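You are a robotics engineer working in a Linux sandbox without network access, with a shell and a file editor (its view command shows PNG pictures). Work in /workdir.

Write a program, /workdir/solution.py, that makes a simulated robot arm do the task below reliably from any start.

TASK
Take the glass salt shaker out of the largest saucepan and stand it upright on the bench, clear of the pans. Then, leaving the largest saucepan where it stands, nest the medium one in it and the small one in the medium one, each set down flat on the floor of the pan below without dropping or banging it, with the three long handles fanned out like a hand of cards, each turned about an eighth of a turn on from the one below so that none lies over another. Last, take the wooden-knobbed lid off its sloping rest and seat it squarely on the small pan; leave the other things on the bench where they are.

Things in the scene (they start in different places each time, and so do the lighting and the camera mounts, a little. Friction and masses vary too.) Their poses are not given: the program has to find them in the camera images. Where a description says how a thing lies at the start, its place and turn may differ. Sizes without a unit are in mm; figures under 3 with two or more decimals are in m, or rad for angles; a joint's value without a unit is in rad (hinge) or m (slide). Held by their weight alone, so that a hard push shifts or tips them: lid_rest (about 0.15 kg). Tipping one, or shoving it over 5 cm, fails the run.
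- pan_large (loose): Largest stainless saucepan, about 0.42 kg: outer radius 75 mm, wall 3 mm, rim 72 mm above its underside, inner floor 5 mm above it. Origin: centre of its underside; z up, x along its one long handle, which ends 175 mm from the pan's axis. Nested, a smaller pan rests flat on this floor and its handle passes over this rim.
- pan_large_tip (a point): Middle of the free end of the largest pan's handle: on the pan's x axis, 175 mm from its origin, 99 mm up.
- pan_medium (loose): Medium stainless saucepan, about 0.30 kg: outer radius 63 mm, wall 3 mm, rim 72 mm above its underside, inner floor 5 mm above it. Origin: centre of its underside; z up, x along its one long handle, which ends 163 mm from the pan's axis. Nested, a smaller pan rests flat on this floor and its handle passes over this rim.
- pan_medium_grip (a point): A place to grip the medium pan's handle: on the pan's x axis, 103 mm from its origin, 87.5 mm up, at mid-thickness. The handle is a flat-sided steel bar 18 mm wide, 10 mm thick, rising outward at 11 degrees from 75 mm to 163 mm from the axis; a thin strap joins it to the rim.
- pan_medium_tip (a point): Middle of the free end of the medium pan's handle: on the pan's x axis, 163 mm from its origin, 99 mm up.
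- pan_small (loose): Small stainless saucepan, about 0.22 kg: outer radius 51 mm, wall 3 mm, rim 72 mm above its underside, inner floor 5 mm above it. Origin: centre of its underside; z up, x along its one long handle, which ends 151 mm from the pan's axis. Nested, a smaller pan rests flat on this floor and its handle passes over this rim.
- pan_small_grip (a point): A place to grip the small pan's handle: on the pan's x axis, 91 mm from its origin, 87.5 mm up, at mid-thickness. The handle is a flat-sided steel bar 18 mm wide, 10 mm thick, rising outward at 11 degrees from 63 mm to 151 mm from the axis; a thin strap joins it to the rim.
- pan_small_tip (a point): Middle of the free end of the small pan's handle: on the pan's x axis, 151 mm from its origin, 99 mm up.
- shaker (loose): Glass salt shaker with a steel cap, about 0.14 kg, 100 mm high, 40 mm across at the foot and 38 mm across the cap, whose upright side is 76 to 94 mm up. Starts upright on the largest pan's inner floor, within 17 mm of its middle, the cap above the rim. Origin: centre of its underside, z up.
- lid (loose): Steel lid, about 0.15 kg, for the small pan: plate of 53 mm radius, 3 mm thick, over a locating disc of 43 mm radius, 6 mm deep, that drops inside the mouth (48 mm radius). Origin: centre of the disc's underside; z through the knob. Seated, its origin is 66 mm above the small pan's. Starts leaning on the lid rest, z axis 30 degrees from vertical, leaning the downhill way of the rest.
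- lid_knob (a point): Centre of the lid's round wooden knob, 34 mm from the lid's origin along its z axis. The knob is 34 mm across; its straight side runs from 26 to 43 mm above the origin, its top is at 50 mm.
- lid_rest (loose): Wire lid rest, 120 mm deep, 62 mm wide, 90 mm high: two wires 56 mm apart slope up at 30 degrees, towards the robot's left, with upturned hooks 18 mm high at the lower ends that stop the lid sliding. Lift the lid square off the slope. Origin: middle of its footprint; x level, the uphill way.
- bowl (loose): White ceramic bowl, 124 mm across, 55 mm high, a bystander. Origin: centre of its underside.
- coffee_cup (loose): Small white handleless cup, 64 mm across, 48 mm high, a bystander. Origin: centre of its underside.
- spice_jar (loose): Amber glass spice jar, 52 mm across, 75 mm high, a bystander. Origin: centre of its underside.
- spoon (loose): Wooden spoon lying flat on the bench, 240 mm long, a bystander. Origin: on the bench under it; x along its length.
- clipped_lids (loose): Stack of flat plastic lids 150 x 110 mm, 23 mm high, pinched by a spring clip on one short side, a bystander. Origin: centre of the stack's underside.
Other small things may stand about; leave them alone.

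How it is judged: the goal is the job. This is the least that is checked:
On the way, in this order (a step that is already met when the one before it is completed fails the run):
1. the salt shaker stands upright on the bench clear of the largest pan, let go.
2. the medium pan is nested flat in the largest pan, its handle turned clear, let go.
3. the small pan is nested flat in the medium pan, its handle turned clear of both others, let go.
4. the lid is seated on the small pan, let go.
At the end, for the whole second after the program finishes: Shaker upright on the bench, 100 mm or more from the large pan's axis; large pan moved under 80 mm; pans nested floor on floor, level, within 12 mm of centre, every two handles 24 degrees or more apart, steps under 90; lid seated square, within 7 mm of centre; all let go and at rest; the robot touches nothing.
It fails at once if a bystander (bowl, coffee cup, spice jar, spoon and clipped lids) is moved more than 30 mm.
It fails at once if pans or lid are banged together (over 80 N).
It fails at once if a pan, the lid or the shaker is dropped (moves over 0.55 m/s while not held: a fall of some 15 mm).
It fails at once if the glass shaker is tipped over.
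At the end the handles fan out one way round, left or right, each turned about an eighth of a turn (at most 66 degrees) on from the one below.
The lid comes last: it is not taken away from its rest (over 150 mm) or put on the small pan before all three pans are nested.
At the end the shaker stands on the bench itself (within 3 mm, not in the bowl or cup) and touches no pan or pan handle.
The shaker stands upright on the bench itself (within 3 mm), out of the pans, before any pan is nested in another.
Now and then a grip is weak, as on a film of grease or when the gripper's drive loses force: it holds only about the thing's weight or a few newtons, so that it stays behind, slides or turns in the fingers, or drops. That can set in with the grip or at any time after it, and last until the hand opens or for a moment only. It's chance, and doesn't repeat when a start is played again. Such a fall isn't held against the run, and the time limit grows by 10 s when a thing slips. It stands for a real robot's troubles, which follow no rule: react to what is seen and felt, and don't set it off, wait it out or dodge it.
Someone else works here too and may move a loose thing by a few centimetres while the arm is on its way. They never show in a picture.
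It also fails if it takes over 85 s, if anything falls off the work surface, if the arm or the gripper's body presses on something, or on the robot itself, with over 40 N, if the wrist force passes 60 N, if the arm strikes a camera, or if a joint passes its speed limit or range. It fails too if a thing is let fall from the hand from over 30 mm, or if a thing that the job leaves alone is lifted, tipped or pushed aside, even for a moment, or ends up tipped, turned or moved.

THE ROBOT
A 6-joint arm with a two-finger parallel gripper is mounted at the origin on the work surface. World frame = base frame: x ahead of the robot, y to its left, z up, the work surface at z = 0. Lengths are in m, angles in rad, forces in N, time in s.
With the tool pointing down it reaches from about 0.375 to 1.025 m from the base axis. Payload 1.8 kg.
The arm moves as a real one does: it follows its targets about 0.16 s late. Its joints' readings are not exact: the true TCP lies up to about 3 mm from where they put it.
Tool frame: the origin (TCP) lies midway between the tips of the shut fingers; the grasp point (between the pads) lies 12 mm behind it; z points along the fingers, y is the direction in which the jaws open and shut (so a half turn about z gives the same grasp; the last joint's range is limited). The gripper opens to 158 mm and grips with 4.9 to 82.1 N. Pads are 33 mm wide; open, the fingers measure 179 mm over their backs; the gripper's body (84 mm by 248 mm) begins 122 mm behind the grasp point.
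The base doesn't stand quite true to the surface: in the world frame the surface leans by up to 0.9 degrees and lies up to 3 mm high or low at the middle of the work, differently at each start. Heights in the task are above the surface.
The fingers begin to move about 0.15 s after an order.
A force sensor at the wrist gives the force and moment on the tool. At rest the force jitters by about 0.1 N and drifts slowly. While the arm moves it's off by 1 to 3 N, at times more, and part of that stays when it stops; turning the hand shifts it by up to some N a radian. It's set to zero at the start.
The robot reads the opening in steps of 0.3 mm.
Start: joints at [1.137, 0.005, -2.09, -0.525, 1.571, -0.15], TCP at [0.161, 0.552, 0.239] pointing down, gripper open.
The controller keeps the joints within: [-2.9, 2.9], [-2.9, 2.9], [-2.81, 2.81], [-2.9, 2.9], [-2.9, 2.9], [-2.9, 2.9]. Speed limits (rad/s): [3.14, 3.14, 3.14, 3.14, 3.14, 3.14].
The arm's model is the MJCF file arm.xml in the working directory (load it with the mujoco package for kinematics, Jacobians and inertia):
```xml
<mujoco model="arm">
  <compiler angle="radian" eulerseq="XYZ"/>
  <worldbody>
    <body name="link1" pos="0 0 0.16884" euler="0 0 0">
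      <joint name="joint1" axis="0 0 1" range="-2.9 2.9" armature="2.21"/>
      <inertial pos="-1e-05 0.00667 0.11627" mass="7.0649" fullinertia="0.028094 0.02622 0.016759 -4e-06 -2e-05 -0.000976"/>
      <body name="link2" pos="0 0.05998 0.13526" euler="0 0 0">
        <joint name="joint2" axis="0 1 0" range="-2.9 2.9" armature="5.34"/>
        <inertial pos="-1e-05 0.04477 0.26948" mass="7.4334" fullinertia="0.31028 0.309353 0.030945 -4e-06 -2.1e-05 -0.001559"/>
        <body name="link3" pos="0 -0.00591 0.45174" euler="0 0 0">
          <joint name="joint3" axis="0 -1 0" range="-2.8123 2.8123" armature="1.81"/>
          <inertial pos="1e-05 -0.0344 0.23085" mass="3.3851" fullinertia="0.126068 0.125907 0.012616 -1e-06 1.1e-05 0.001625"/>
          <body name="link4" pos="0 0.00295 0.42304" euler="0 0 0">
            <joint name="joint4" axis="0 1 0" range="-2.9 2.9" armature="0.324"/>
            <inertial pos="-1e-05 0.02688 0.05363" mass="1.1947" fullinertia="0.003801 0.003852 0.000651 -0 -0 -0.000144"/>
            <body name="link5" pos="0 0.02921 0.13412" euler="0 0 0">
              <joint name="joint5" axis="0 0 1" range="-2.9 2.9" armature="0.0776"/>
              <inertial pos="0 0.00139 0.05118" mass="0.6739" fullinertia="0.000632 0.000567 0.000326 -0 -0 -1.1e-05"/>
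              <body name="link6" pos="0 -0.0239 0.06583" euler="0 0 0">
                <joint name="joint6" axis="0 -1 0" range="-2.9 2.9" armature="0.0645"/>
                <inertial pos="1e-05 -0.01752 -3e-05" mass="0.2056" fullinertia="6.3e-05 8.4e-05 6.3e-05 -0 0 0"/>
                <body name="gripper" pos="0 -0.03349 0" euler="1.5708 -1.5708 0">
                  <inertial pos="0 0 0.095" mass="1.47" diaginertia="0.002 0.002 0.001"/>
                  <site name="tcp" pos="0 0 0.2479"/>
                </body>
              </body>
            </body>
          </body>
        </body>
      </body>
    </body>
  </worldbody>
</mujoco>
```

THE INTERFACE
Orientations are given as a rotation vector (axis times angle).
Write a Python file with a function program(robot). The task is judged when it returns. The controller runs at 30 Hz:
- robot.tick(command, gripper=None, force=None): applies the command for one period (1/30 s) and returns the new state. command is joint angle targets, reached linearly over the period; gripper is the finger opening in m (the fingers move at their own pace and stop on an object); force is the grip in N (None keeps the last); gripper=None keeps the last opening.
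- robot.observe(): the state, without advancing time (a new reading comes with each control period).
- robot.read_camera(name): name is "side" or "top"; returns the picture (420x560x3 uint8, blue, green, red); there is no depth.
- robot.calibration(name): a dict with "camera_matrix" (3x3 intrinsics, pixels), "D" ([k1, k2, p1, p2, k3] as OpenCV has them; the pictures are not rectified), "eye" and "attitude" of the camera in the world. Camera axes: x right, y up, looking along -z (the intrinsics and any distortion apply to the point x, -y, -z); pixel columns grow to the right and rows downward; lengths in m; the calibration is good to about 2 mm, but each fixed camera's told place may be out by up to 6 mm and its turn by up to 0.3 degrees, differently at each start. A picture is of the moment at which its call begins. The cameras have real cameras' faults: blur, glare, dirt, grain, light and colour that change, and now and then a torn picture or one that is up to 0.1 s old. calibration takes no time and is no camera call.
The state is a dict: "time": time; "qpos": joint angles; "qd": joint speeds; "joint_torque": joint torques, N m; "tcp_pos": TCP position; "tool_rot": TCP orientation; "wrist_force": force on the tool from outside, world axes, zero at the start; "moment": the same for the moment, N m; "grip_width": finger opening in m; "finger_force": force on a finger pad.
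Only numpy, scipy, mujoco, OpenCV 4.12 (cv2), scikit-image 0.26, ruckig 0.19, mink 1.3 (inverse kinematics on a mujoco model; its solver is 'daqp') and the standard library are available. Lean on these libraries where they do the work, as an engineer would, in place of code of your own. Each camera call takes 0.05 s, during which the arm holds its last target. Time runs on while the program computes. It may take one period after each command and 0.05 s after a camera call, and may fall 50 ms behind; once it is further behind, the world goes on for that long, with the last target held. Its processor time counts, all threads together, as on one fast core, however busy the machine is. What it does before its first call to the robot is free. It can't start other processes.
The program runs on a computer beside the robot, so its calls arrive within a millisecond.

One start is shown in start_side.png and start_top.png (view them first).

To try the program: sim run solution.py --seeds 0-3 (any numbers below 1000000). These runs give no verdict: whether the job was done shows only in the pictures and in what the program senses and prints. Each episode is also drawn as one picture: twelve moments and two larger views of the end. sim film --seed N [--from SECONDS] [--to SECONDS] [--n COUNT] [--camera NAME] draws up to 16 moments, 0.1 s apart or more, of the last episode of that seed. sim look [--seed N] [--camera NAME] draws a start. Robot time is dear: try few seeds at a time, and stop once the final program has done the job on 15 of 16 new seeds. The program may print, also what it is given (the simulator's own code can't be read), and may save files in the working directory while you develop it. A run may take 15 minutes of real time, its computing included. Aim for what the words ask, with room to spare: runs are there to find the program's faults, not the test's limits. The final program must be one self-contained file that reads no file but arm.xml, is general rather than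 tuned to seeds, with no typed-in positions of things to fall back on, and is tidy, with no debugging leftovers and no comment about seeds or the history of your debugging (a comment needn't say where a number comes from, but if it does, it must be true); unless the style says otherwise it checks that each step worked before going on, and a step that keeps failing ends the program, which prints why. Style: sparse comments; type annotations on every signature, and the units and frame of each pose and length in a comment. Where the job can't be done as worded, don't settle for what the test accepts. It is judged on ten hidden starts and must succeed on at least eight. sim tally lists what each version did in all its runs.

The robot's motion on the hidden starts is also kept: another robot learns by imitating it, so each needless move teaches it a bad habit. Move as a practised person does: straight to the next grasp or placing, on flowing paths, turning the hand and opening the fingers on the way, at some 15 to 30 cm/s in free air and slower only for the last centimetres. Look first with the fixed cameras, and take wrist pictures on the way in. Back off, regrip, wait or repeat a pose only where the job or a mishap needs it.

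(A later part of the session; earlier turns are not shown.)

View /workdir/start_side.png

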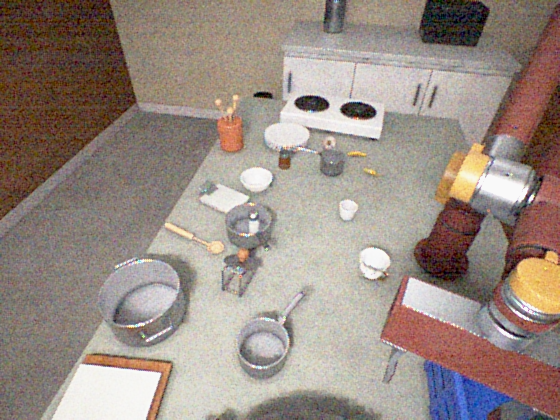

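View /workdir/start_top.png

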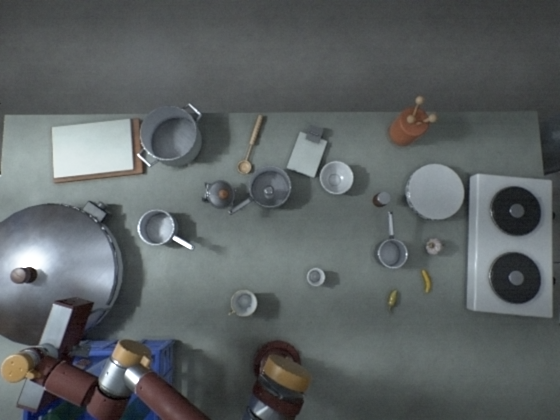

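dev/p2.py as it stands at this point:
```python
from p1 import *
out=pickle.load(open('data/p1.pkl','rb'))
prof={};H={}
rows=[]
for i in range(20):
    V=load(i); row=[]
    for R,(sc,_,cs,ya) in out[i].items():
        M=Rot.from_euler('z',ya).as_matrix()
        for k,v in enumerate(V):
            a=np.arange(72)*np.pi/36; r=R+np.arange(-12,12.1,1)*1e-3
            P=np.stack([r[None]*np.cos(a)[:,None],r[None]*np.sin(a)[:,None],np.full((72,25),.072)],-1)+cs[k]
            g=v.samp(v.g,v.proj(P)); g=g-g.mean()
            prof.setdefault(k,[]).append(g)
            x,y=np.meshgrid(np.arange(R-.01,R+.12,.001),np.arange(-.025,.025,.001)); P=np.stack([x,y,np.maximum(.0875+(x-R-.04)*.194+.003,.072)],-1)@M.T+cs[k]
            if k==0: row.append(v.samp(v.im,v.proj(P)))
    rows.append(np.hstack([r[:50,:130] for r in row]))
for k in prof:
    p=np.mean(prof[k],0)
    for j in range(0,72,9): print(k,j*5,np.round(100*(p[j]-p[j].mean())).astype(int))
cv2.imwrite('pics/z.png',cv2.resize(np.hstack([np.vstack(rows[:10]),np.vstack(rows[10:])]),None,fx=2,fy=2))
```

```bash
cd /workdir; cat > dev/a_vision.py <<'E'
"""Take the shaker out of the large pan, nest the pans with their handles fanned, seat the lid.

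Lengths are in m, angles in rad, forces in N, times in s. A Pose is a 4x4 matrix, in the world
frame unless a comment says otherwise. A thing's own frame is the one the task gives it.
"""
import copy
from dataclasses import dataclass
from functools import cache
from typing import Any, Callable, Iterable

import cv2
import mujoco
import numpy as np
import ruckig
from scipy.spatial.transform import Rotation

cv2.setNumThreads(1)

Array = np.ndarray
Pose = np.ndarray

CAMERAS = ("top", "side")
PAN_RADIUS = {"large": 0.075, "medium": 0.063, "small": 0.051}  # m, outer
THINGS = (*PAN_RADIUS, "shaker", "lid")
RIM, FLOOR, LID_SEAT = 0.072, 0.005, 0.066  # m above a pan's underside
LID_LEAN = np.radians(30)  # rad from vertical, on the rest
LID_ON_REST = np.array([-0.010, 0.0, 0.056])  # m, rest frame; fitted to camera pictures
PAD_DEPTH = 0.012  # m from the TCP back to the grasp point
UP = np.array([0.0, 0.0, 1.0])
X, Y, Z, ROLL, PITCH, YAW = range(6)


class Failure(Exception):
    """The job cannot go on."""


# ---------------------------------------------------------------- geometry

def pose_of(position: Iterable[float] = (0, 0, 0), rotvec: Iterable[float] = (0, 0, 0)) -> Pose:
    pose = np.eye(4)
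    pose[:3, :3] = cv2.Rodrigues(np.array(rotvec, float))[0]
    pose[:3, 3] = position
    return pose


def apply(pose: Pose, points: Array) -> Array:
    """Points (m) in the frame of a pose, or of each of a stack of poses, to the world."""
    return points @ np.swapaxes(pose[..., :3, :3], -1, -2) + pose[..., None, :3, 3]


def yaw_of(pose: Pose) -> float:
    return float(np.arctan2(pose[1, 0], pose[0, 0]))


def wrap(angle: float) -> float:
    return (angle + np.pi) % (2 * np.pi) - np.pi


def heading(angle: Array | float) -> Array:
    return np.stack([np.cos(angle), np.sin(angle), 0 * angle], -1)


def circle(radius: float, height: float, count: int = 16) -> Array:
    """Points (m) round the z axis."""
    return radius * heading(np.arange(count) * 2 * np.pi / count) + height * UP


def box(low: Iterable[float], high: Iterable[float]) -> Array:
    return np.stack(np.meshgrid(*zip(low, high)), -1).reshape(-1, 3)


def disc_grid(radius: float, step: float) -> Array:
    """Grid points (n x 2) within a radius of the origin, the origin first."""
    ticks = np.arange(-int(radius / step), int(radius / step) + 1) * step
    grid = np.stack(np.meshgrid(ticks, ticks), -1).reshape(-1, 2)
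    norms = np.linalg.norm(grid, axis=1)
    return grid[np.argsort(norms)][np.sort(norms) <= radius]


def variants(pose: Pose, shifts: Array, turns: Array) -> Array:
    """The pose slid by each world xy shift (m) and spun about the vertical by each turn (rad)."""
    spun = np.tile(pose, (len(turns), 1, 1))
    spun[:, :3, :3] = Rotation.from_rotvec(np.outer(turns, UP)).as_matrix() @ pose[:3, :3]
    poses = np.repeat(spun[None], len(shifts), 0)
    poses[:, :, :2, 3] += shifts[:, None]
    return poses.reshape(-1, 4, 4)


def handle_point(pan: str, out: Array | float) -> Array:
    """Middle of the handle (m, pan frame) at `out` m beyond the pan's wall."""
    return np.stack([PAN_RADIUS[pan] + out, 0 * out, 0.0875 + 0.194 * (out - 0.040)], -1)


def grip_point(name: str) -> Array:
    """Where the grasp point goes (m, thing's frame)."""
    if name in PAN_RADIUS:
        return handle_point(name, 0.040)
    return UP * {"shaker": 0.085, "lid": 0.034}[name]


@cache
def hulls(name: str) -> list[Array]:
    """Convex pieces (m, thing's frame) that enclose a thing."""
    if name == "shaker":
        return [np.vstack([circle(0.021, 0), circle(0.021, 0.100)])]
    if name == "lid":
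        return [np.vstack([circle(0.054, 0), circle(0.054, 0.009), circle(0.017, 0.050)])]
    radius = PAN_RADIUS[name] + 0.002
    bar = handle_point(name, np.array([0.0, 0.100]))[:, None] + box((0, -0.01, -0.006), (0, 0.01, 0.006))
    return [np.vstack([circle(radius, 0), circle(radius, RIM)]), bar.reshape(-1, 3)]


# ---------------------------------------------------------------- what the things look like

@dataclass
class Contour:
    """Points (m, thing's frame) at which a picture should show an edge along the tangents."""
    points: Array
    tangents: Array
    weight: float = 1.0
    spread: float = 0.0  # m: the edge lies this far to the side, as the outline of a round body does
    line: float = 0.0  # +1 if it may show as a bright line, -1 as a dark one
    bright_inside: bool = False
    wooden: bool = False  # an edge in colour, not in brightness
    near_side: bool = False  # only the part that faces the camera shows
    exact: bool = True  # sharp enough to measure with, not only to recognise by


def ring(radius: float, height: float, count: int, **look: Any) -> Contour:
    return Contour(circle(radius, height, count), np.cross(UP, circle(1, 0, count)), **look)


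def rods(ends: Iterable[tuple[Array, Array]], count: int, **look: Any) -> Contour:
    ends = np.array(ends, float)
    points = np.vstack([np.linspace(a, b, count) for a, b in ends])
    along = ends[:, 1] - ends[:, 0]
    along /= np.linalg.norm(along, axis=1, keepdims=True)
    return Contour(points, np.repeat(along, count, 0), **look)


def tube(start: Array, end: Array, radius: float, count: int, **look: Any) -> Contour:
    return rods([(start, end), (end, start)], count, spread=radius, **look)


def ball(centre: Array, radius: float, **look: Any) -> Contour:
    tangents = np.vstack([circle(1, 0, 12), circle(0.5, 0.87, 4), circle(0.5, -0.87, 4)])
    return Contour(np.tile(centre, (len(tangents), 1)), tangents, spread=radius, **look)


@cache
def contours(part: str, name: str, camera: str) -> list[Contour]:
    """The edges of one part of a thing, as one camera sees it."""
    if part == "rim":
        return [ring(PAN_RADIUS[name] - 0.0015, RIM, 48, weight=2.0, line=1)]
    if part == "handle":
        return [tube(handle_point(name, 0.014), handle_point(name, 0.096), 0.0088, 12, line=-1)]
    if part == "wall" and camera == "side":
        radius = PAN_RADIUS[name]
        return [tube(0.015 * UP, 0.055 * UP, radius, 5, weight=0.4, exact=False),
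                ring(radius - 0.001, 0.003, 32, weight=0.8, near_side=True, exact=False)]
    if part == "cap" and camera == "top":
        return [ball(0.098 * UP, 0.0135, bright_inside=True), ball(0.092 * UP, 0.0185, line=-1, weight=0.5)]
    if part == "cap":
        return [ring(0.018, 0.076, 20, line=-1, near_side=True), ball(0.088 * UP, 0.019, line=-1, weight=0.5),
                tube(0.025 * UP, 0.058 * UP, 0.0165, 7, bright_inside=True)]
    if part == "plate":
        return [ring(0.053, 0.0075, 48, weight=1.5)]
    if part == "knob":
        return [ball(0.035 * UP, 0.017, bright_inside=True, wooden=True)]
    if part == "rest":
        wires = [((0.06, y, 0.01), (0.06, y, 0.08)) for y in (-0.028, 0.028)] if camera == "side" else []
        wires += [((0.0, y, 0.002), (0.055, y, 0.002)) for y in (-0.028, 0.028)]
        to_lid = np.linalg.inv(pose_of(LID_ON_REST, (0, -LID_LEAN, 0)))
        return [rods(apply(to_lid, np.array(wires)), 7, line=-1, weight=1.0 if camera == "side" else 0.3)]
    return []


# ---------------------------------------------------------------- pictures

class Lens:
    def __init__(self, calibration: dict) -> None:
        self.matrix = np.array(calibration["camera_matrix"])
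        self.maps = cv2.initUndistortRectifyMap(
            self.matrix, np.array(calibration["D"]), None, self.matrix, (560, 420), cv2.CV_32FC1)
        # Camera frame: x right, y down, z ahead.
        self.told = pose_of(calibration["eye"], calibration["attitude"]) @ np.diag([1.0, -1, -1, 1])

    def project(self, eye: Pose, points: Array) -> tuple[Array, Array]:
        """Pixels of world points (m), and the pixels per metre at each."""
        local = (points - eye[:3, 3]) @ eye[:3, :3]
        scale = np.diag(self.matrix)[:2] / np.maximum(local[..., 2:], 0.05)
        return local[..., :2] * scale + self.matrix[:2, 2], scale[..., :1]

    def trace(self, eye: Pose, pose: Pose, contour: Contour) -> tuple[Array, Array]:
        """Pixels and outward unit normals of a contour, at a pose or a stack of poses."""
        pixels, scale = self.project(eye, apply(pose, contour.points))
        along = self.project(eye, apply(pose, contour.points + 0.001 * contour.tangents))[0] - pixels
        normals = along[..., ::-1] * (-1, 1) / (np.hypot(along[..., :1], along[..., 1:]) + 1e-9)
        return pixels + normals * scale * contour.spread, normals


def sample(image: Array, pixels: Array) -> Array:
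    flat = pixels.astype(np.float32).reshape(-1, pixels.shape[-2], 2)
    return cv2.remap(image, flat, None, cv2.INTER_LINEAR).reshape(pixels.shape[:-1] + image.shape[2:])


def derivatives(image: Array, orders: Iterable[tuple[int, int]]) -> Array:
    return cv2.merge([cv2.Sobel(image, -1, a, b, scale=(a + b) / 8) for a, b in orders])


class View:
    """A rectified picture and its derivatives, with the arm's convex pieces (m, world) at the time."""

    def __init__(self, camera: str, lens: Lens, pictures: list[Array], arm: list[Array]) -> None:
        self.camera, self.lens, self.arm = camera, lens, arm
        mean = sum(picture.astype(np.float32) for picture in pictures) / len(pictures)
        self.colour = cv2.remap(mean, *lens.maps, cv2.INTER_LINEAR, borderMode=cv2.BORDER_REPLICATE) + 20
        grey = cv2.GaussianBlur(cv2.log(cv2.cvtColor(self.colour, cv2.COLOR_BGR2GRAY)), (0, 0), 0.6)
        self.slopes = derivatives(grey, [(1, 0), (0, 1), (2, 0), (1, 1), (0, 2)])
        self.grain = float(np.median(np.abs(self.slopes[::4, ::4, 2])))
        blue, green, red = cv2.split(cv2.GaussianBlur(self.colour, (0, 0), 1.2))
        self.wood = cv2.log(2 * red / (blue + green))
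        self.wood_slopes = derivatives(self.wood, [(1, 0), (0, 1)])

    def energy(self, contour: Contour, pixels: Array, normals: Array) -> Array:
        """How strongly each pixel shows the contour's kind of edge across its normal."""
        d = sample(self.wood_slopes if contour.wooden else self.slopes, pixels)
        a, b = normals[..., 0].astype(np.float32), normals[..., 1].astype(np.float32)
        across, along = d[..., 0] * a + d[..., 1] * b, d[..., 0] * b - d[..., 1] * a
        edge = -across if contour.bright_inside else np.abs(across)
        if contour.line:
            bend = d[..., 2] * a * a + 2 * d[..., 3] * a * b + d[..., 4] * b * b
            edge = np.hypot(edge, np.maximum(-1.2 * contour.line * bend, 0))
        return edge - 0.6 * np.abs(along)

    def strength(self, energy: Array) -> Array:
        """Energy squashed into -1..1, so that a few strong edges cannot outvote many faint ones."""
        return energy / (np.abs(energy) + 0.025 + 1.5 * self.grain)


# ---------------------------------------------------------------- the estimate of the scene

class Scene:
    """Kalman filter over the poses of the cameras, the bench and the things.

    Each pose has six error terms (m, rad) in its own frame. Things seen while they are in the
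    hand tie the cameras to the arm, and things set down tie the bench to it.
    """
    NAMES = (*CAMERAS, "bench", *THINGS)
    CHANCE = 0.25  # edge strength that speaks neither for nor against a match

    def __init__(self, lenses: dict[str, Lens]) -> None:
        self.pose: dict[str, Pose] = {}
        self.support: dict[str, str] = {}  # "bench", "rest", "hand" or a pan
        self.cov = np.zeros((6 * len(self.NAMES),) * 2)
        for camera, lens in lenses.items():
            self.put(camera, lens.told, [0.0035] * 3 + [0.0025] * 3)
        self.put("bench", pose_of((0.55, 0, 0)), [0, 0, 0.0025, 0.008, 0.008, 0])

    def terms(self, *names: str) -> Array:
        return np.concatenate([6 * self.NAMES.index(name) + np.arange(6) for name in names])

    def put(self, name: str, pose: Pose, sigmas: Iterable[float]) -> None:
        terms = self.terms(name)
        self.pose[name] = pose
        self.cov[terms] = self.cov[:, terms] = 0
        self.loosen(name, sigmas)

    def loosen(self, name: str, sigmas: Iterable[float]) -> None:
        terms = self.terms(name)
        self.cov[terms, terms] += np.square(sigmas)

    def linearise(self, names: tuple[str, ...], function: Callable[..., Array]) -> tuple[Array, Array]:
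        poses = [self.pose[name] for name in names]
        value = function(*poses)
        columns = [function(*poses[:i], poses[i] @ pose_of(step[:3], step[3:]), *poses[i + 1:]) - value
                   for i in range(len(poses)) for step in 1e-4 * np.eye(6)]
        return value, np.array(columns).T / 1e-4

    def fuse(self, names: tuple[str, ...], residual: Callable[..., Array], noise: Array) -> None:
        """Use the fact that residual(*poses) is zero, to within the noise covariance."""
        value, jacobian = self.linearise(names, residual)
        terms = self.terms(*names)
        cross = self.cov[:, terms] @ jacobian.T
        gain = np.linalg.solve(jacobian @ cross[terms] + noise, cross.T).T
        self.cov = self.cov - gain @ cross.T
        self.cov = (self.cov + self.cov.T) / 2
        for name, step in zip(self.NAMES, (-gain @ value).reshape(-1, 6)):
            if name in self.pose:
                self.pose[name] = self.pose[name] @ pose_of(step[:3], step[3:])

    def seat(self, name: str, support: str) -> tuple[str, float, float]:
        """The frame a thing rests in, its height (m) in that frame and its lean (rad)."""
        if support == "rest":
            return "bench", LID_ON_REST[2], LID_LEAN
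        if support == "bench":
            return "bench", 0.0, 0.0
        return support, LID_SEAT if name == "lid" else FLOOR, 0.0

    def resting(self, name: str, support: str, place: Array, yaw: float) -> Pose:
        """The pose of a thing on a support, at a world xy place (m) and yaw (rad)."""
        frame, height, lean = self.seat(name, support)
        normal, origin = self.pose["bench"][:3, 2], self.pose[frame][:3, 3]
        z = origin[2] + height - normal[:2] @ (place[:2] - origin[:2])
        return (pose_of((*place[:2], z), np.cross(UP, normal))
                @ pose_of(rotvec=yaw * UP) @ pose_of(rotvec=(0, -lean, 0)))

    def settle(self, name: str, support: str) -> None:
        """Use the fact that a thing rests on a support."""
        self.support[name] = support
        frame, height, lean = self.seat(name, support)

        def residual(base: Pose, pose: Pose) -> Array:
            local = np.linalg.solve(base, pose)
            return np.array([local[2, 3] - height, local[2, 0] - np.sin(lean), local[2, 1]])

        sigmas = [0.001, 0.015, 0.015] if lean else [0.0003, 0.002, 0.002]
        self.fuse((frame, name), residual, np.diag(np.square(sigmas)))

    def introduce(self, name: str, support: str, pose: Pose) -> None:
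        """Start a thing's estimate afresh from a rough pose."""
        self.put(name, pose, [0.006, 0.006, 0.01, 0.05, 0.05, 0.06])
        self.settle(name, support)

    def stack(self, name: str) -> list[str]:
        """The things that stand in or on one another with this one."""
        def bottom(thing: str) -> str:
            return bottom(self.support[thing]) if self.support[thing] in THINGS else thing
        return [thing for thing in self.support if bottom(thing) == bottom(name)]

    def parts(self, name: str) -> tuple[str, ...]:
        support = self.support[name]
        if name == "shaker":
            return ("cap",)
        if name == "lid":
            return ("plate", "knob", "rest") if support == "rest" else ("plate", "knob")
        return ("rim", "handle") if support in THINGS else ("rim", "handle", "wall")

    def clear_pixels(self, name: str, view: View) -> Array:
        """1 where neither the arm nor another thing stands in the way of this one, else 0."""
        eye, pieces = self.pose[view.camera], list(view.arm)
        depth = {thing: np.linalg.norm(self.pose[thing][:3, 3] - eye[:3, 3]) for thing in self.support}
        for other in set(self.support) - set(self.stack(name)):
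            if depth[other] < depth[name] or (view.camera == "top" and self.support[name] != "hand"):
                pieces += [apply(self.pose[other], piece) for piece in hulls(other)]
        mask = np.ones(view.wood.shape, np.float32)
        for piece in pieces:
            cv2.fillConvexPoly(mask, cv2.convexHull(np.rint(view.lens.project(eye, piece)[0]).astype(np.int32)), 0)
        return cv2.erode(mask, np.ones((3, 3)))

    def traced(self, name: str, view: View, pose: Pose, parts: Iterable[str]) -> list[tuple[Contour, Array, Array]]:
        eye, result = self.pose[view.camera], []
        sight = np.linalg.solve(self.pose[name], eye)[:3, 3]
        for contour in (c for part in parts for c in contours(part, name, view.camera)):
            if contour.near_side:
                facing = np.cross(contour.tangents, UP) @ sight > 0.3 * np.hypot(*sight[:2])
                contour = copy.copy(contour)
                contour.points, contour.tangents = contour.points[facing], contour.tangents[facing]
                if not facing.any():
                    continue
            result.append((contour, *view.lens.trace(eye, pose, contour)))
        return result

    def tally(self, view: View, traced: list[tuple[Contour, Array, Array]], clear: Array) -> tuple[Array, Array]:
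        """Weighted sums of the edge strength above chance, and of the share of the contours in view."""
        evidence = in_view = 0.0
        for contour, pixels, normals in traced:
            seen = contour.weight * sample(clear, pixels)
            evidence += (seen * (view.strength(view.energy(contour, pixels, normals)) - self.CHANCE)).mean(-1)
            in_view += seen.mean(-1)
        return evidence, in_view

    def judge(self, name: str, views: list[View], poses: Array, parts: Iterable[str] = ()) -> tuple[Array, Array]:
        """The evidence for each of a stack of poses, and the weight of the contours in view."""
        tallies = [self.tally(view, self.traced(name, view, poses, parts or self.parts(name)),
                              self.clear_pixels(name, view)) for view in views]
        return sum(t[0] for t in tallies), sum(t[1] for t in tallies)

    def measure(self, name: str, view: View, parts: Iterable[str] = ()) -> float:
        """Refine the estimate from the edges near where a thing is expected. Returns the evidence."""
        names, clear = (view.camera, name), self.clear_pixels(name, view)
        traced = self.traced(name, view, self.pose[name], parts or self.parts(name))

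        _, jacobian = self.linearise(names, lambda eye, pose: view.lens.trace(eye, pose, traced[0][0])[0].mean(0))
        terms = self.terms(*names)
        spread = jacobian @ self.cov[np.ix_(terms, terms)] @ jacobian.T + 0.25 * np.eye(2)
        shifts = disc_grid(min(3 * np.sqrt(np.linalg.eigvalsh(spread)[1]), 7.0), 0.5)
        evidence, in_view = self.tally(view, [(c, p + shifts[:, None], n) for c, p, n in traced], clear)
        best = np.argmax(evidence - 0.03 * np.sum(shifts @ np.linalg.inv(spread) * shifts, 1))
        if in_view[best] < 0.4 or evidence[best] < 0.08 * in_view[best]:
            return float(evidence[best])

        offsets, found = np.linspace(-1.75, 1.75, 15), []
        for contour, pixels, normals in (t for t in traced if t[0].exact):
            pixels = pixels + shifts[best]
            strips = pixels + offsets[:, None, None] * normals
            energy = np.mean([view.energy(contour, strips + k * normals[:, ::-1] * (-1, 1), normals)
                              for k in (-1, 0, 1)], 0)
            peak, strength = energy.argmax(0), view.strength(energy.max(0))
            good = (peak % 14 > 0) & (strength > self.CHANCE) & (sample(clear, pixels) > 0.99)
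            found.append((contour, good, (pixels + offsets[peak, None] * normals)[good], normals[good], strength[good]))
        edges, normals, strength = (np.concatenate([f[i] for f in found]) for i in (2, 3, 4))

        def residual(eye: Pose, pose: Pose) -> Array:
            model = np.vstack([view.lens.trace(eye, pose, contour)[0][good] for contour, good, *_ in found])
            return np.sum((model - edges) * normals, 1)

        if len(edges) >= 8:
            # Lighting and camera shake shift all of a thing's edges alike.
            self.fuse(names, residual, np.diag((0.6 / strength) ** 2) + 0.3 ** 2 * normals @ normals.T)
        return float(evidence[best])


# ---------------------------------------------------------------- finding things

def bench_map(scene: Scene, height: float, step: float) -> Array:
    """A grid of world points (m) at a height above the bench, over the arm's working area."""
    x, y = np.meshgrid(np.arange(0.2, 0.85, step), np.arange(-0.62, 0.62, step), indexing="ij")
    return apply(scene.pose["bench"], np.stack([x - scene.pose["bench"][0, 3], y, 0 * x + height], -1))


def peaks(response: Array, count: int) -> list[tuple[int, int]]:
    found = np.argwhere(response == cv2.dilate(response, np.ones((9, 9))))
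    return [tuple(index) for index in found[np.argsort(-response[tuple(found.T)])[:count]]]


def rim_candidates(scene: Scene, name: str, top: View) -> list[Array]:
    """World places (m) at which the top view shows a ring of this pan's size."""
    step, count = 0.003, 32
    grid = bench_map(scene, RIM, step)
    pixels = top.lens.project(scene.pose["top"], grid)[0]
    rim = contours("rim", name, "top")[0]
    normals = top.lens.trace(scene.pose["top"], scene.pose["bench"], ring(0.05, RIM, count))[1]
    slides = np.rint(circle(PAN_RADIUS[name] - 0.0015, 0, count)[:, :2] / step).astype(int)
    votes = np.zeros(grid.shape[:2], np.float32)
    for i in range(count // 2):
        strength = top.strength(top.energy(rim, pixels, normals[i]))
        votes += np.roll(strength, slides[i], (0, 1)) + np.roll(strength, -slides[i], (0, 1))
    return [grid[index] for index in peaks(votes, 4)]


def knob_candidates(scene: Scene, support: str, top: View) -> list[Array]:
    """World places (m) at which the top view shows a wood-coloured spot of the knob's size."""
    grid = bench_map(scene, scene.seat("lid", support)[1] + 0.032, 0.003)
    spots = cv2.GaussianBlur(top.wood, (0, 0), 2.5) - cv2.GaussianBlur(top.wood, (0, 0), 5)
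    return [grid[index] for index in peaks(sample(spots, top.lens.project(scene.pose["top"], grid)[0]), 8)]


def whiteness(scene: Scene, name: str, views: list[View]) -> float:
    """Log brightness of a pan's inside over its surroundings: above zero in both views for crockery."""
    def level(view: View, share: float) -> float:
        points = apply(scene.pose[name], circle(share * PAN_RADIUS[name], RIM, 32))
        return float(np.log(np.median(sample(view.colour, view.lens.project(scene.pose[view.camera], points)[0]))))
    return min(level(view, 0.7) - level(view, 1.4) for view in views)


def find_pan(scene: Scene, name: str, views: list[View]) -> Scene:
    """The scene with a pan on the bench added; its handle's direction is still unknown."""
    trials = []
    for place in rim_candidates(scene, name, views[0]):
        trial = copy.deepcopy(scene)
        trial.introduce(name, "bench", trial.resting(name, "bench", place, 0.0))
        evidence = sum(trial.measure(name, view, ("rim", "wall")) for view in views)
        trials.append((evidence - 3 * max(whiteness(trial, name, views), 0), trial))
    evidence, scene = max(trials, key=lambda trial: trial[0])
    if evidence < 0.8:
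        raise Failure(f"cannot see the {name} pan")
    return scene


def find_handle(scene: Scene, name: str, views: list[View]) -> None:
    turns = np.radians(np.arange(0, 360, 1.5))
    poses = variants(scene.pose[name], np.zeros((1, 2)), turns)
    pose = poses[scene.judge(name, views, poses, ("handle",))[0].argmax()]
    scene.introduce(name, scene.support[name], pose)


def best_fit(scene: Scene, name: str, support: str, views: list[View], poses: Array) -> float:
    """Start a thing's estimate from the best of a stack of poses. Returns the evidence for it."""
    scene.introduce(name, support, poses[0])
    scene.introduce(name, support, poses[scene.judge(name, views, poses)[0].argmax()])
    return sum(scene.measure(name, view) for view in views)


def find_lid(scene: Scene, support: str, views: list[View]) -> float:
    yaws = np.radians(np.arange(0, 181, 6)) if support == "rest" else [0.0]
    lean = scene.seat("lid", support)[2]
    poses = np.array([scene.resting("lid", support, knob + 0.035 * np.sin(lean) * heading(yaw), yaw)
                      for knob in knob_candidates(scene, support, views[0]) for yaw in yaws])
    scene.introduce("lid", support, poses[0])
    rough = poses[scene.judge("lid", views, poses)[0].argmax()]
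    return best_fit(scene, "lid", support, views, variants(rough, disc_grid(0.006, 0.002), np.radians(np.arange(-15, 16, 3))))


def survey(scene: Scene, views: list[View]) -> Scene:
    """Find every thing from the top and the side view."""
    for name in PAN_RADIUS:
        scene = find_pan(scene, name, views)
    if find_lid(scene, "rest", views) < 0.6:
        raise Failure("cannot see the lid")
    for name in PAN_RADIUS:
        find_handle(scene, name, views)
        for view in views:
            scene.measure(name, view)
    middle = scene.resting("shaker", "large", scene.pose["large"][:2, 3], 0.0)
    if best_fit(scene, "shaker", "large", views, variants(middle, disc_grid(0.028, 0.0015), np.zeros(1))) < 0.3:
        raise Failure("cannot see the shaker")
    return scene
E
cat > dev/tv.py <<'E'
import sys,pickle,time,glob
exec(open('/workdir/dev/a_vision.py').read())
np.set_printoptions(precision=3,suppress=True,linewidth=200)
def draw(scene,view,name,size=64,z=4):
    eye=scene.pose[view.camera]; tr=scene.traced(name,view,scene.pose[name],scene.parts(name))
    allp=np.vstack([t[1] for t in tr]); c=np.rint((allp.max(0)+allp.min(0))/2)
    im=cv2.getRectSubPix(view.colour-20,(size+1,size+1),tuple(c)); im=im*(125/im.mean())
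    im=cv2.resize(im,None,fx=z,fy=z,interpolation=cv2.INTER_CUBIC).clip(0,255).astype(np.uint8)
    ok=sample(scene.clear_pixels(name,view),allp)>.99
    for p,o in zip(allp,ok):
        q=np.rint((p-c+size/2+.5)*z-.5).astype(int); cv2.circle(im,tuple(map(int,q)),1,(0,255,0) if o else (0,0,255),-1)
    return im
def load(i):
    d=pickle.load(open(f'/workdir/data/s{i}.pkl','rb')); L={c:Lens(d['cal'][c]) for c in CAMERAS}
    return L,[View(c,L[c],d[c][:2],[]) for c in CAMERAS]
if __name__=='__main__':
    rows={n:[] for n in THINGS}; old=pickle.load(open('data/p1.pkl','rb'))
    for i in range(20):
        t=time.process_time(); L,V=load(i); t1=time.process_time(); s=survey(Scene(L),V); t2=time.process_time()
        print(i,'%.2f %.2f'%(t1-t,t2-t1),end=' ')
        for n in THINGS:
            e=[s.judge(n,[v],s.pose[n][None]) for v in V]
            print(n[:2],np.round(s.pose[n][:2,3],3),'%4.0f'%np.degrees(yaw_of(s.pose[n])),'%.2f %.2f'%tuple(a[0][0]/a[1][0] for a in e),end=' |')
            if n in PAN_RADIUS and np.linalg.norm(old[i][PAN_RADIUS[n]][2][0][:2]-s.pose[n][:2,3])>.02: print('DIFF',end='')
            rows[n].append(np.hstack([draw(s,v,n,*((32,7) if n=='shaker' else (74,3))) for v in V]))
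        print(s.pose['bench'][2])
    for n in THINGS: cv2.imwrite(f'pics/o_{n}.png',np.vstack([np.hstack(rows[n][j:j+4]) for j in range(0,20,4)]))
E
python dev/tv.py
```

View /workdir/pics/o_lid.png

View /workdir/pics/o_shaker.png

View /workdir/pics/o_small.png

```text
0 0.17 1.13 la [0.525 0.169]  -52 0.55 0.46 |me [0.308 0.377]  -32 0.47 0.45 |sm [ 0.278 -0.338]  -43 0.50 0.49 |sh [0.546 0.173]   -0 0.58 0.44 |li [0.684 0.147]   89 0.24 0.35 |[-0.005  0.002  1.    -0.002]
1 0.26 1.18 la [0.546 0.022]   82 0.36 0.39 |me [ 0.52  -0.287]  104 0.54 0.40 |sm [0.414 0.41 ] -111 0.63 0.48 |sh [0.547 0.021]    0 0.30 0.51 |li [ 0.694 -0.15 ]   90 0.39 0.45 |[-0.007  0.008  1.     0.001]
2 0.19 1.08 la [ 0.502 -0.062]  -96 0.55 0.52 |me [ 0.44  -0.262] -149 0.45 0.36 |sm [0.408 0.248]   71 0.51 0.46 |sh [ 0.508 -0.066]    0 0.27 0.50 |li [ 0.647 -0.275]   99 0.36 0.49 |[ 0.008 -0.     1.    -0.002]
3 0.17 1.23 la [0.57  0.018] -119 0.56 0.45 |me [ 0.561 -0.327] -168 0.55 0.45 |sm [0.379 0.323]   68 0.57 0.46 |sh [0.553 0.021]    0 0.52 0.50 |li [0.663 0.253]   84 0.29 0.36 |[ 0.016 -0.005  1.    -0.002]
4 0.12 1.39 la [0.61  0.022]   94 0.55 0.36 |me [0.401 0.335]  -52 0.61 0.43 |sm [ 0.493 -0.275] -176 0.56 0.44 |sh [0.622 0.011]    0 0.46 0.48 |li [0.609 0.275]  116 0.33 0.28 |[-0.002 -0.001  1.    -0.002]
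5 0.13 1.19 la [0.463 0.026]   -8 0.55 0.47 |me [ 0.392 -0.316]  -12 0.50 0.38 |sm [0.37  0.358]   16 0.41 0.46 |sh [0.455 0.026]   -0 0.35 0.34 |li [ 0.635 -0.238]   93 0.35 0.30 |[ 0.008  0.001  1.    -0.007]
6 0.17 1.22 la [0.451 0.008]  -45 0.52 0.39 |me [ 0.35  -0.281]   28 0.46 0.25 |sm [0.564 0.377] -155 0.46 0.47 |sh [0.45  0.012]    0 0.47 0.35 |li [ 0.527 -0.358]   85 0.31 0.22 |[-0.001  0.     1.    -0.   ]
7 0.12 1.26 la [0.557 0.121] -134 0.57 0.45 |me [0.413 0.237]  142 0.52 0.45 |sm [ 0.477 -0.364]   25 0.51 0.42 |sh [0.574 0.132]   -0 0.54 0.42 |li [ 0.66  -0.228]   78 0.39 0.38 |[0.009 0.008 1.    0.   ]
8 0.15 1.28 la [0.438 0.044]   13 0.54 0.48 |me [ 0.379 -0.354]  -10 0.57 0.41 |sm [0.377 0.33 ]   -2 0.59 0.49 |sh [0.448 0.045]    0 0.55 0.45 |li [ 0.63  -0.259]  102 0.39 0.40 |[ 0.001 -0.002  1.     0.   ]
9 0.08 1.09 la [0.435 0.016]   49 0.51 0.50 |me [ 0.358 -0.31 ]  -38 0.50 0.35 |sm [0.378 0.398]   26 0.46 0.51 |sh [0.435 0.04 ]   -0 0.50 0.41 |li [0.659 0.248]  105 0.21 0.36 |[ 0.001 -0.001  1.    -0.002]
10 0.08 1.27 la [ 0.58  -0.098] -150 0.53 0.42 |me [0.468 0.298]  -35 0.60 0.45 |sm [ 0.425 -0.459]   87 0.48 0.36 |sh [ 0.596 -0.093]    0 0.42 0.53 |li [ 0.553 -0.342]   94 0.39 0.43 |[ 0.005  0.005  1.    -0.   ]
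11 0.13 1.16 la [0.548 0.032]  -79 0.55 0.42 |me [0.339 0.263]  -42 0.48 0.42 |sm [ 0.505 -0.365]  157 0.50 0.41 |sh [0.559 0.029]    0 0.52 0.40 |li [0.565 0.271]  103 0.13 0.29 |[ 0.002 -0.003  1.     0.001]
12 0.10 1.14 la [0.538 0.089]   15 0.52 0.42 |me [0.438 0.434]  -81 0.52 0.49 |sm [ 0.544 -0.408] -154 0.54 0.39 |sh [0.54 0.1 ]    0 0.57 0.35 |li [0.59  0.316]  115 0.35 0.36 |[ 0.009 -0.003  1.    -0.002]
13 0.11 1.18 la [0.459 0.026]   87 0.50 0.44 |me [0.396 0.337]  -88 0.57 0.49 |sm [ 0.394 -0.412]   36 0.47 0.35 |sh [0.454 0.018]    0 0.48 0.44 |li [0.685 0.178]   66 0.12 0.36 |[-0.005  0.004  1.     0.002]
14 0.11 0.98 la [ 0.433 -0.001]   87 0.57 0.41 |me [ 0.57  -0.389] -155 0.50 0.33 |sm [0.509 0.282]   96 0.56 0.46 |sh [0.447 0.012]    0 0.56 0.41 |li [0.69  0.156]  112 0.24 0.39 |[ 0.019 -0.005  1.    -0.003]
15 0.11 0.96 la [0.486 0.071]    9 0.57 0.48 |me [0.357 0.294]   25 0.55 0.45 |sm [ 0.371 -0.241]   60 0.54 0.42 |sh [0.467 0.079]    0 0.56 0.36 |li [0.65  0.285]   99 0.24 0.39 |[ 0.01   0.007  1.    -0.001]
16 0.17 1.30 la [0.441 0.011]   -1 0.55 0.49 |me [0.524 0.485] -135 0.54 0.48 |sm [ 0.485 -0.404] -112 0.52 0.31 |sh [ 0.448 -0.004]    0 0.44 0.52 |li [0.638 0.245]   91 0.29 0.20 |[ 0.018  0.002  1.    -0.002]
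17 0.09 1.34 la [ 0.454 -0.111]   85 0.54 0.34 |me [0.382 0.394]  -37 0.60 0.45 |sm [ 0.456 -0.347]   86 0.49 0.34 |sh [ 0.461 -0.109]   -0 0.36 0.40 |li [ 0.604 -0.338]   53 0.33 0.22 |[0.006 0.01  1.    0.001]
18 0.11 1.28 la [ 0.458 -0.139]   60 0.55 0.43 |me [0.448 0.216]  117 0.47 0.48 |sm [ 0.527 -0.3  ]   71 0.57 0.37 |sh [ 0.458 -0.143]    0 0.39 0.49 |li [ 0.633 -0.122]  101 0.38 0.43 |[ 0.017  0.005  1.    -0.004]
19 0.12 1.28 la [0.593 0.075] -155 0.54 0.51 |me [0.475 0.475]  -45 0.65 0.46 |sm [ 0.572 -0.407] -134 0.52 0.48 |sh [0.583 0.056]    0 0.33 0.52 |li [0.528 0.258]   75 0.24 0.31 |[0.006 0.001 1.    0.001]
```

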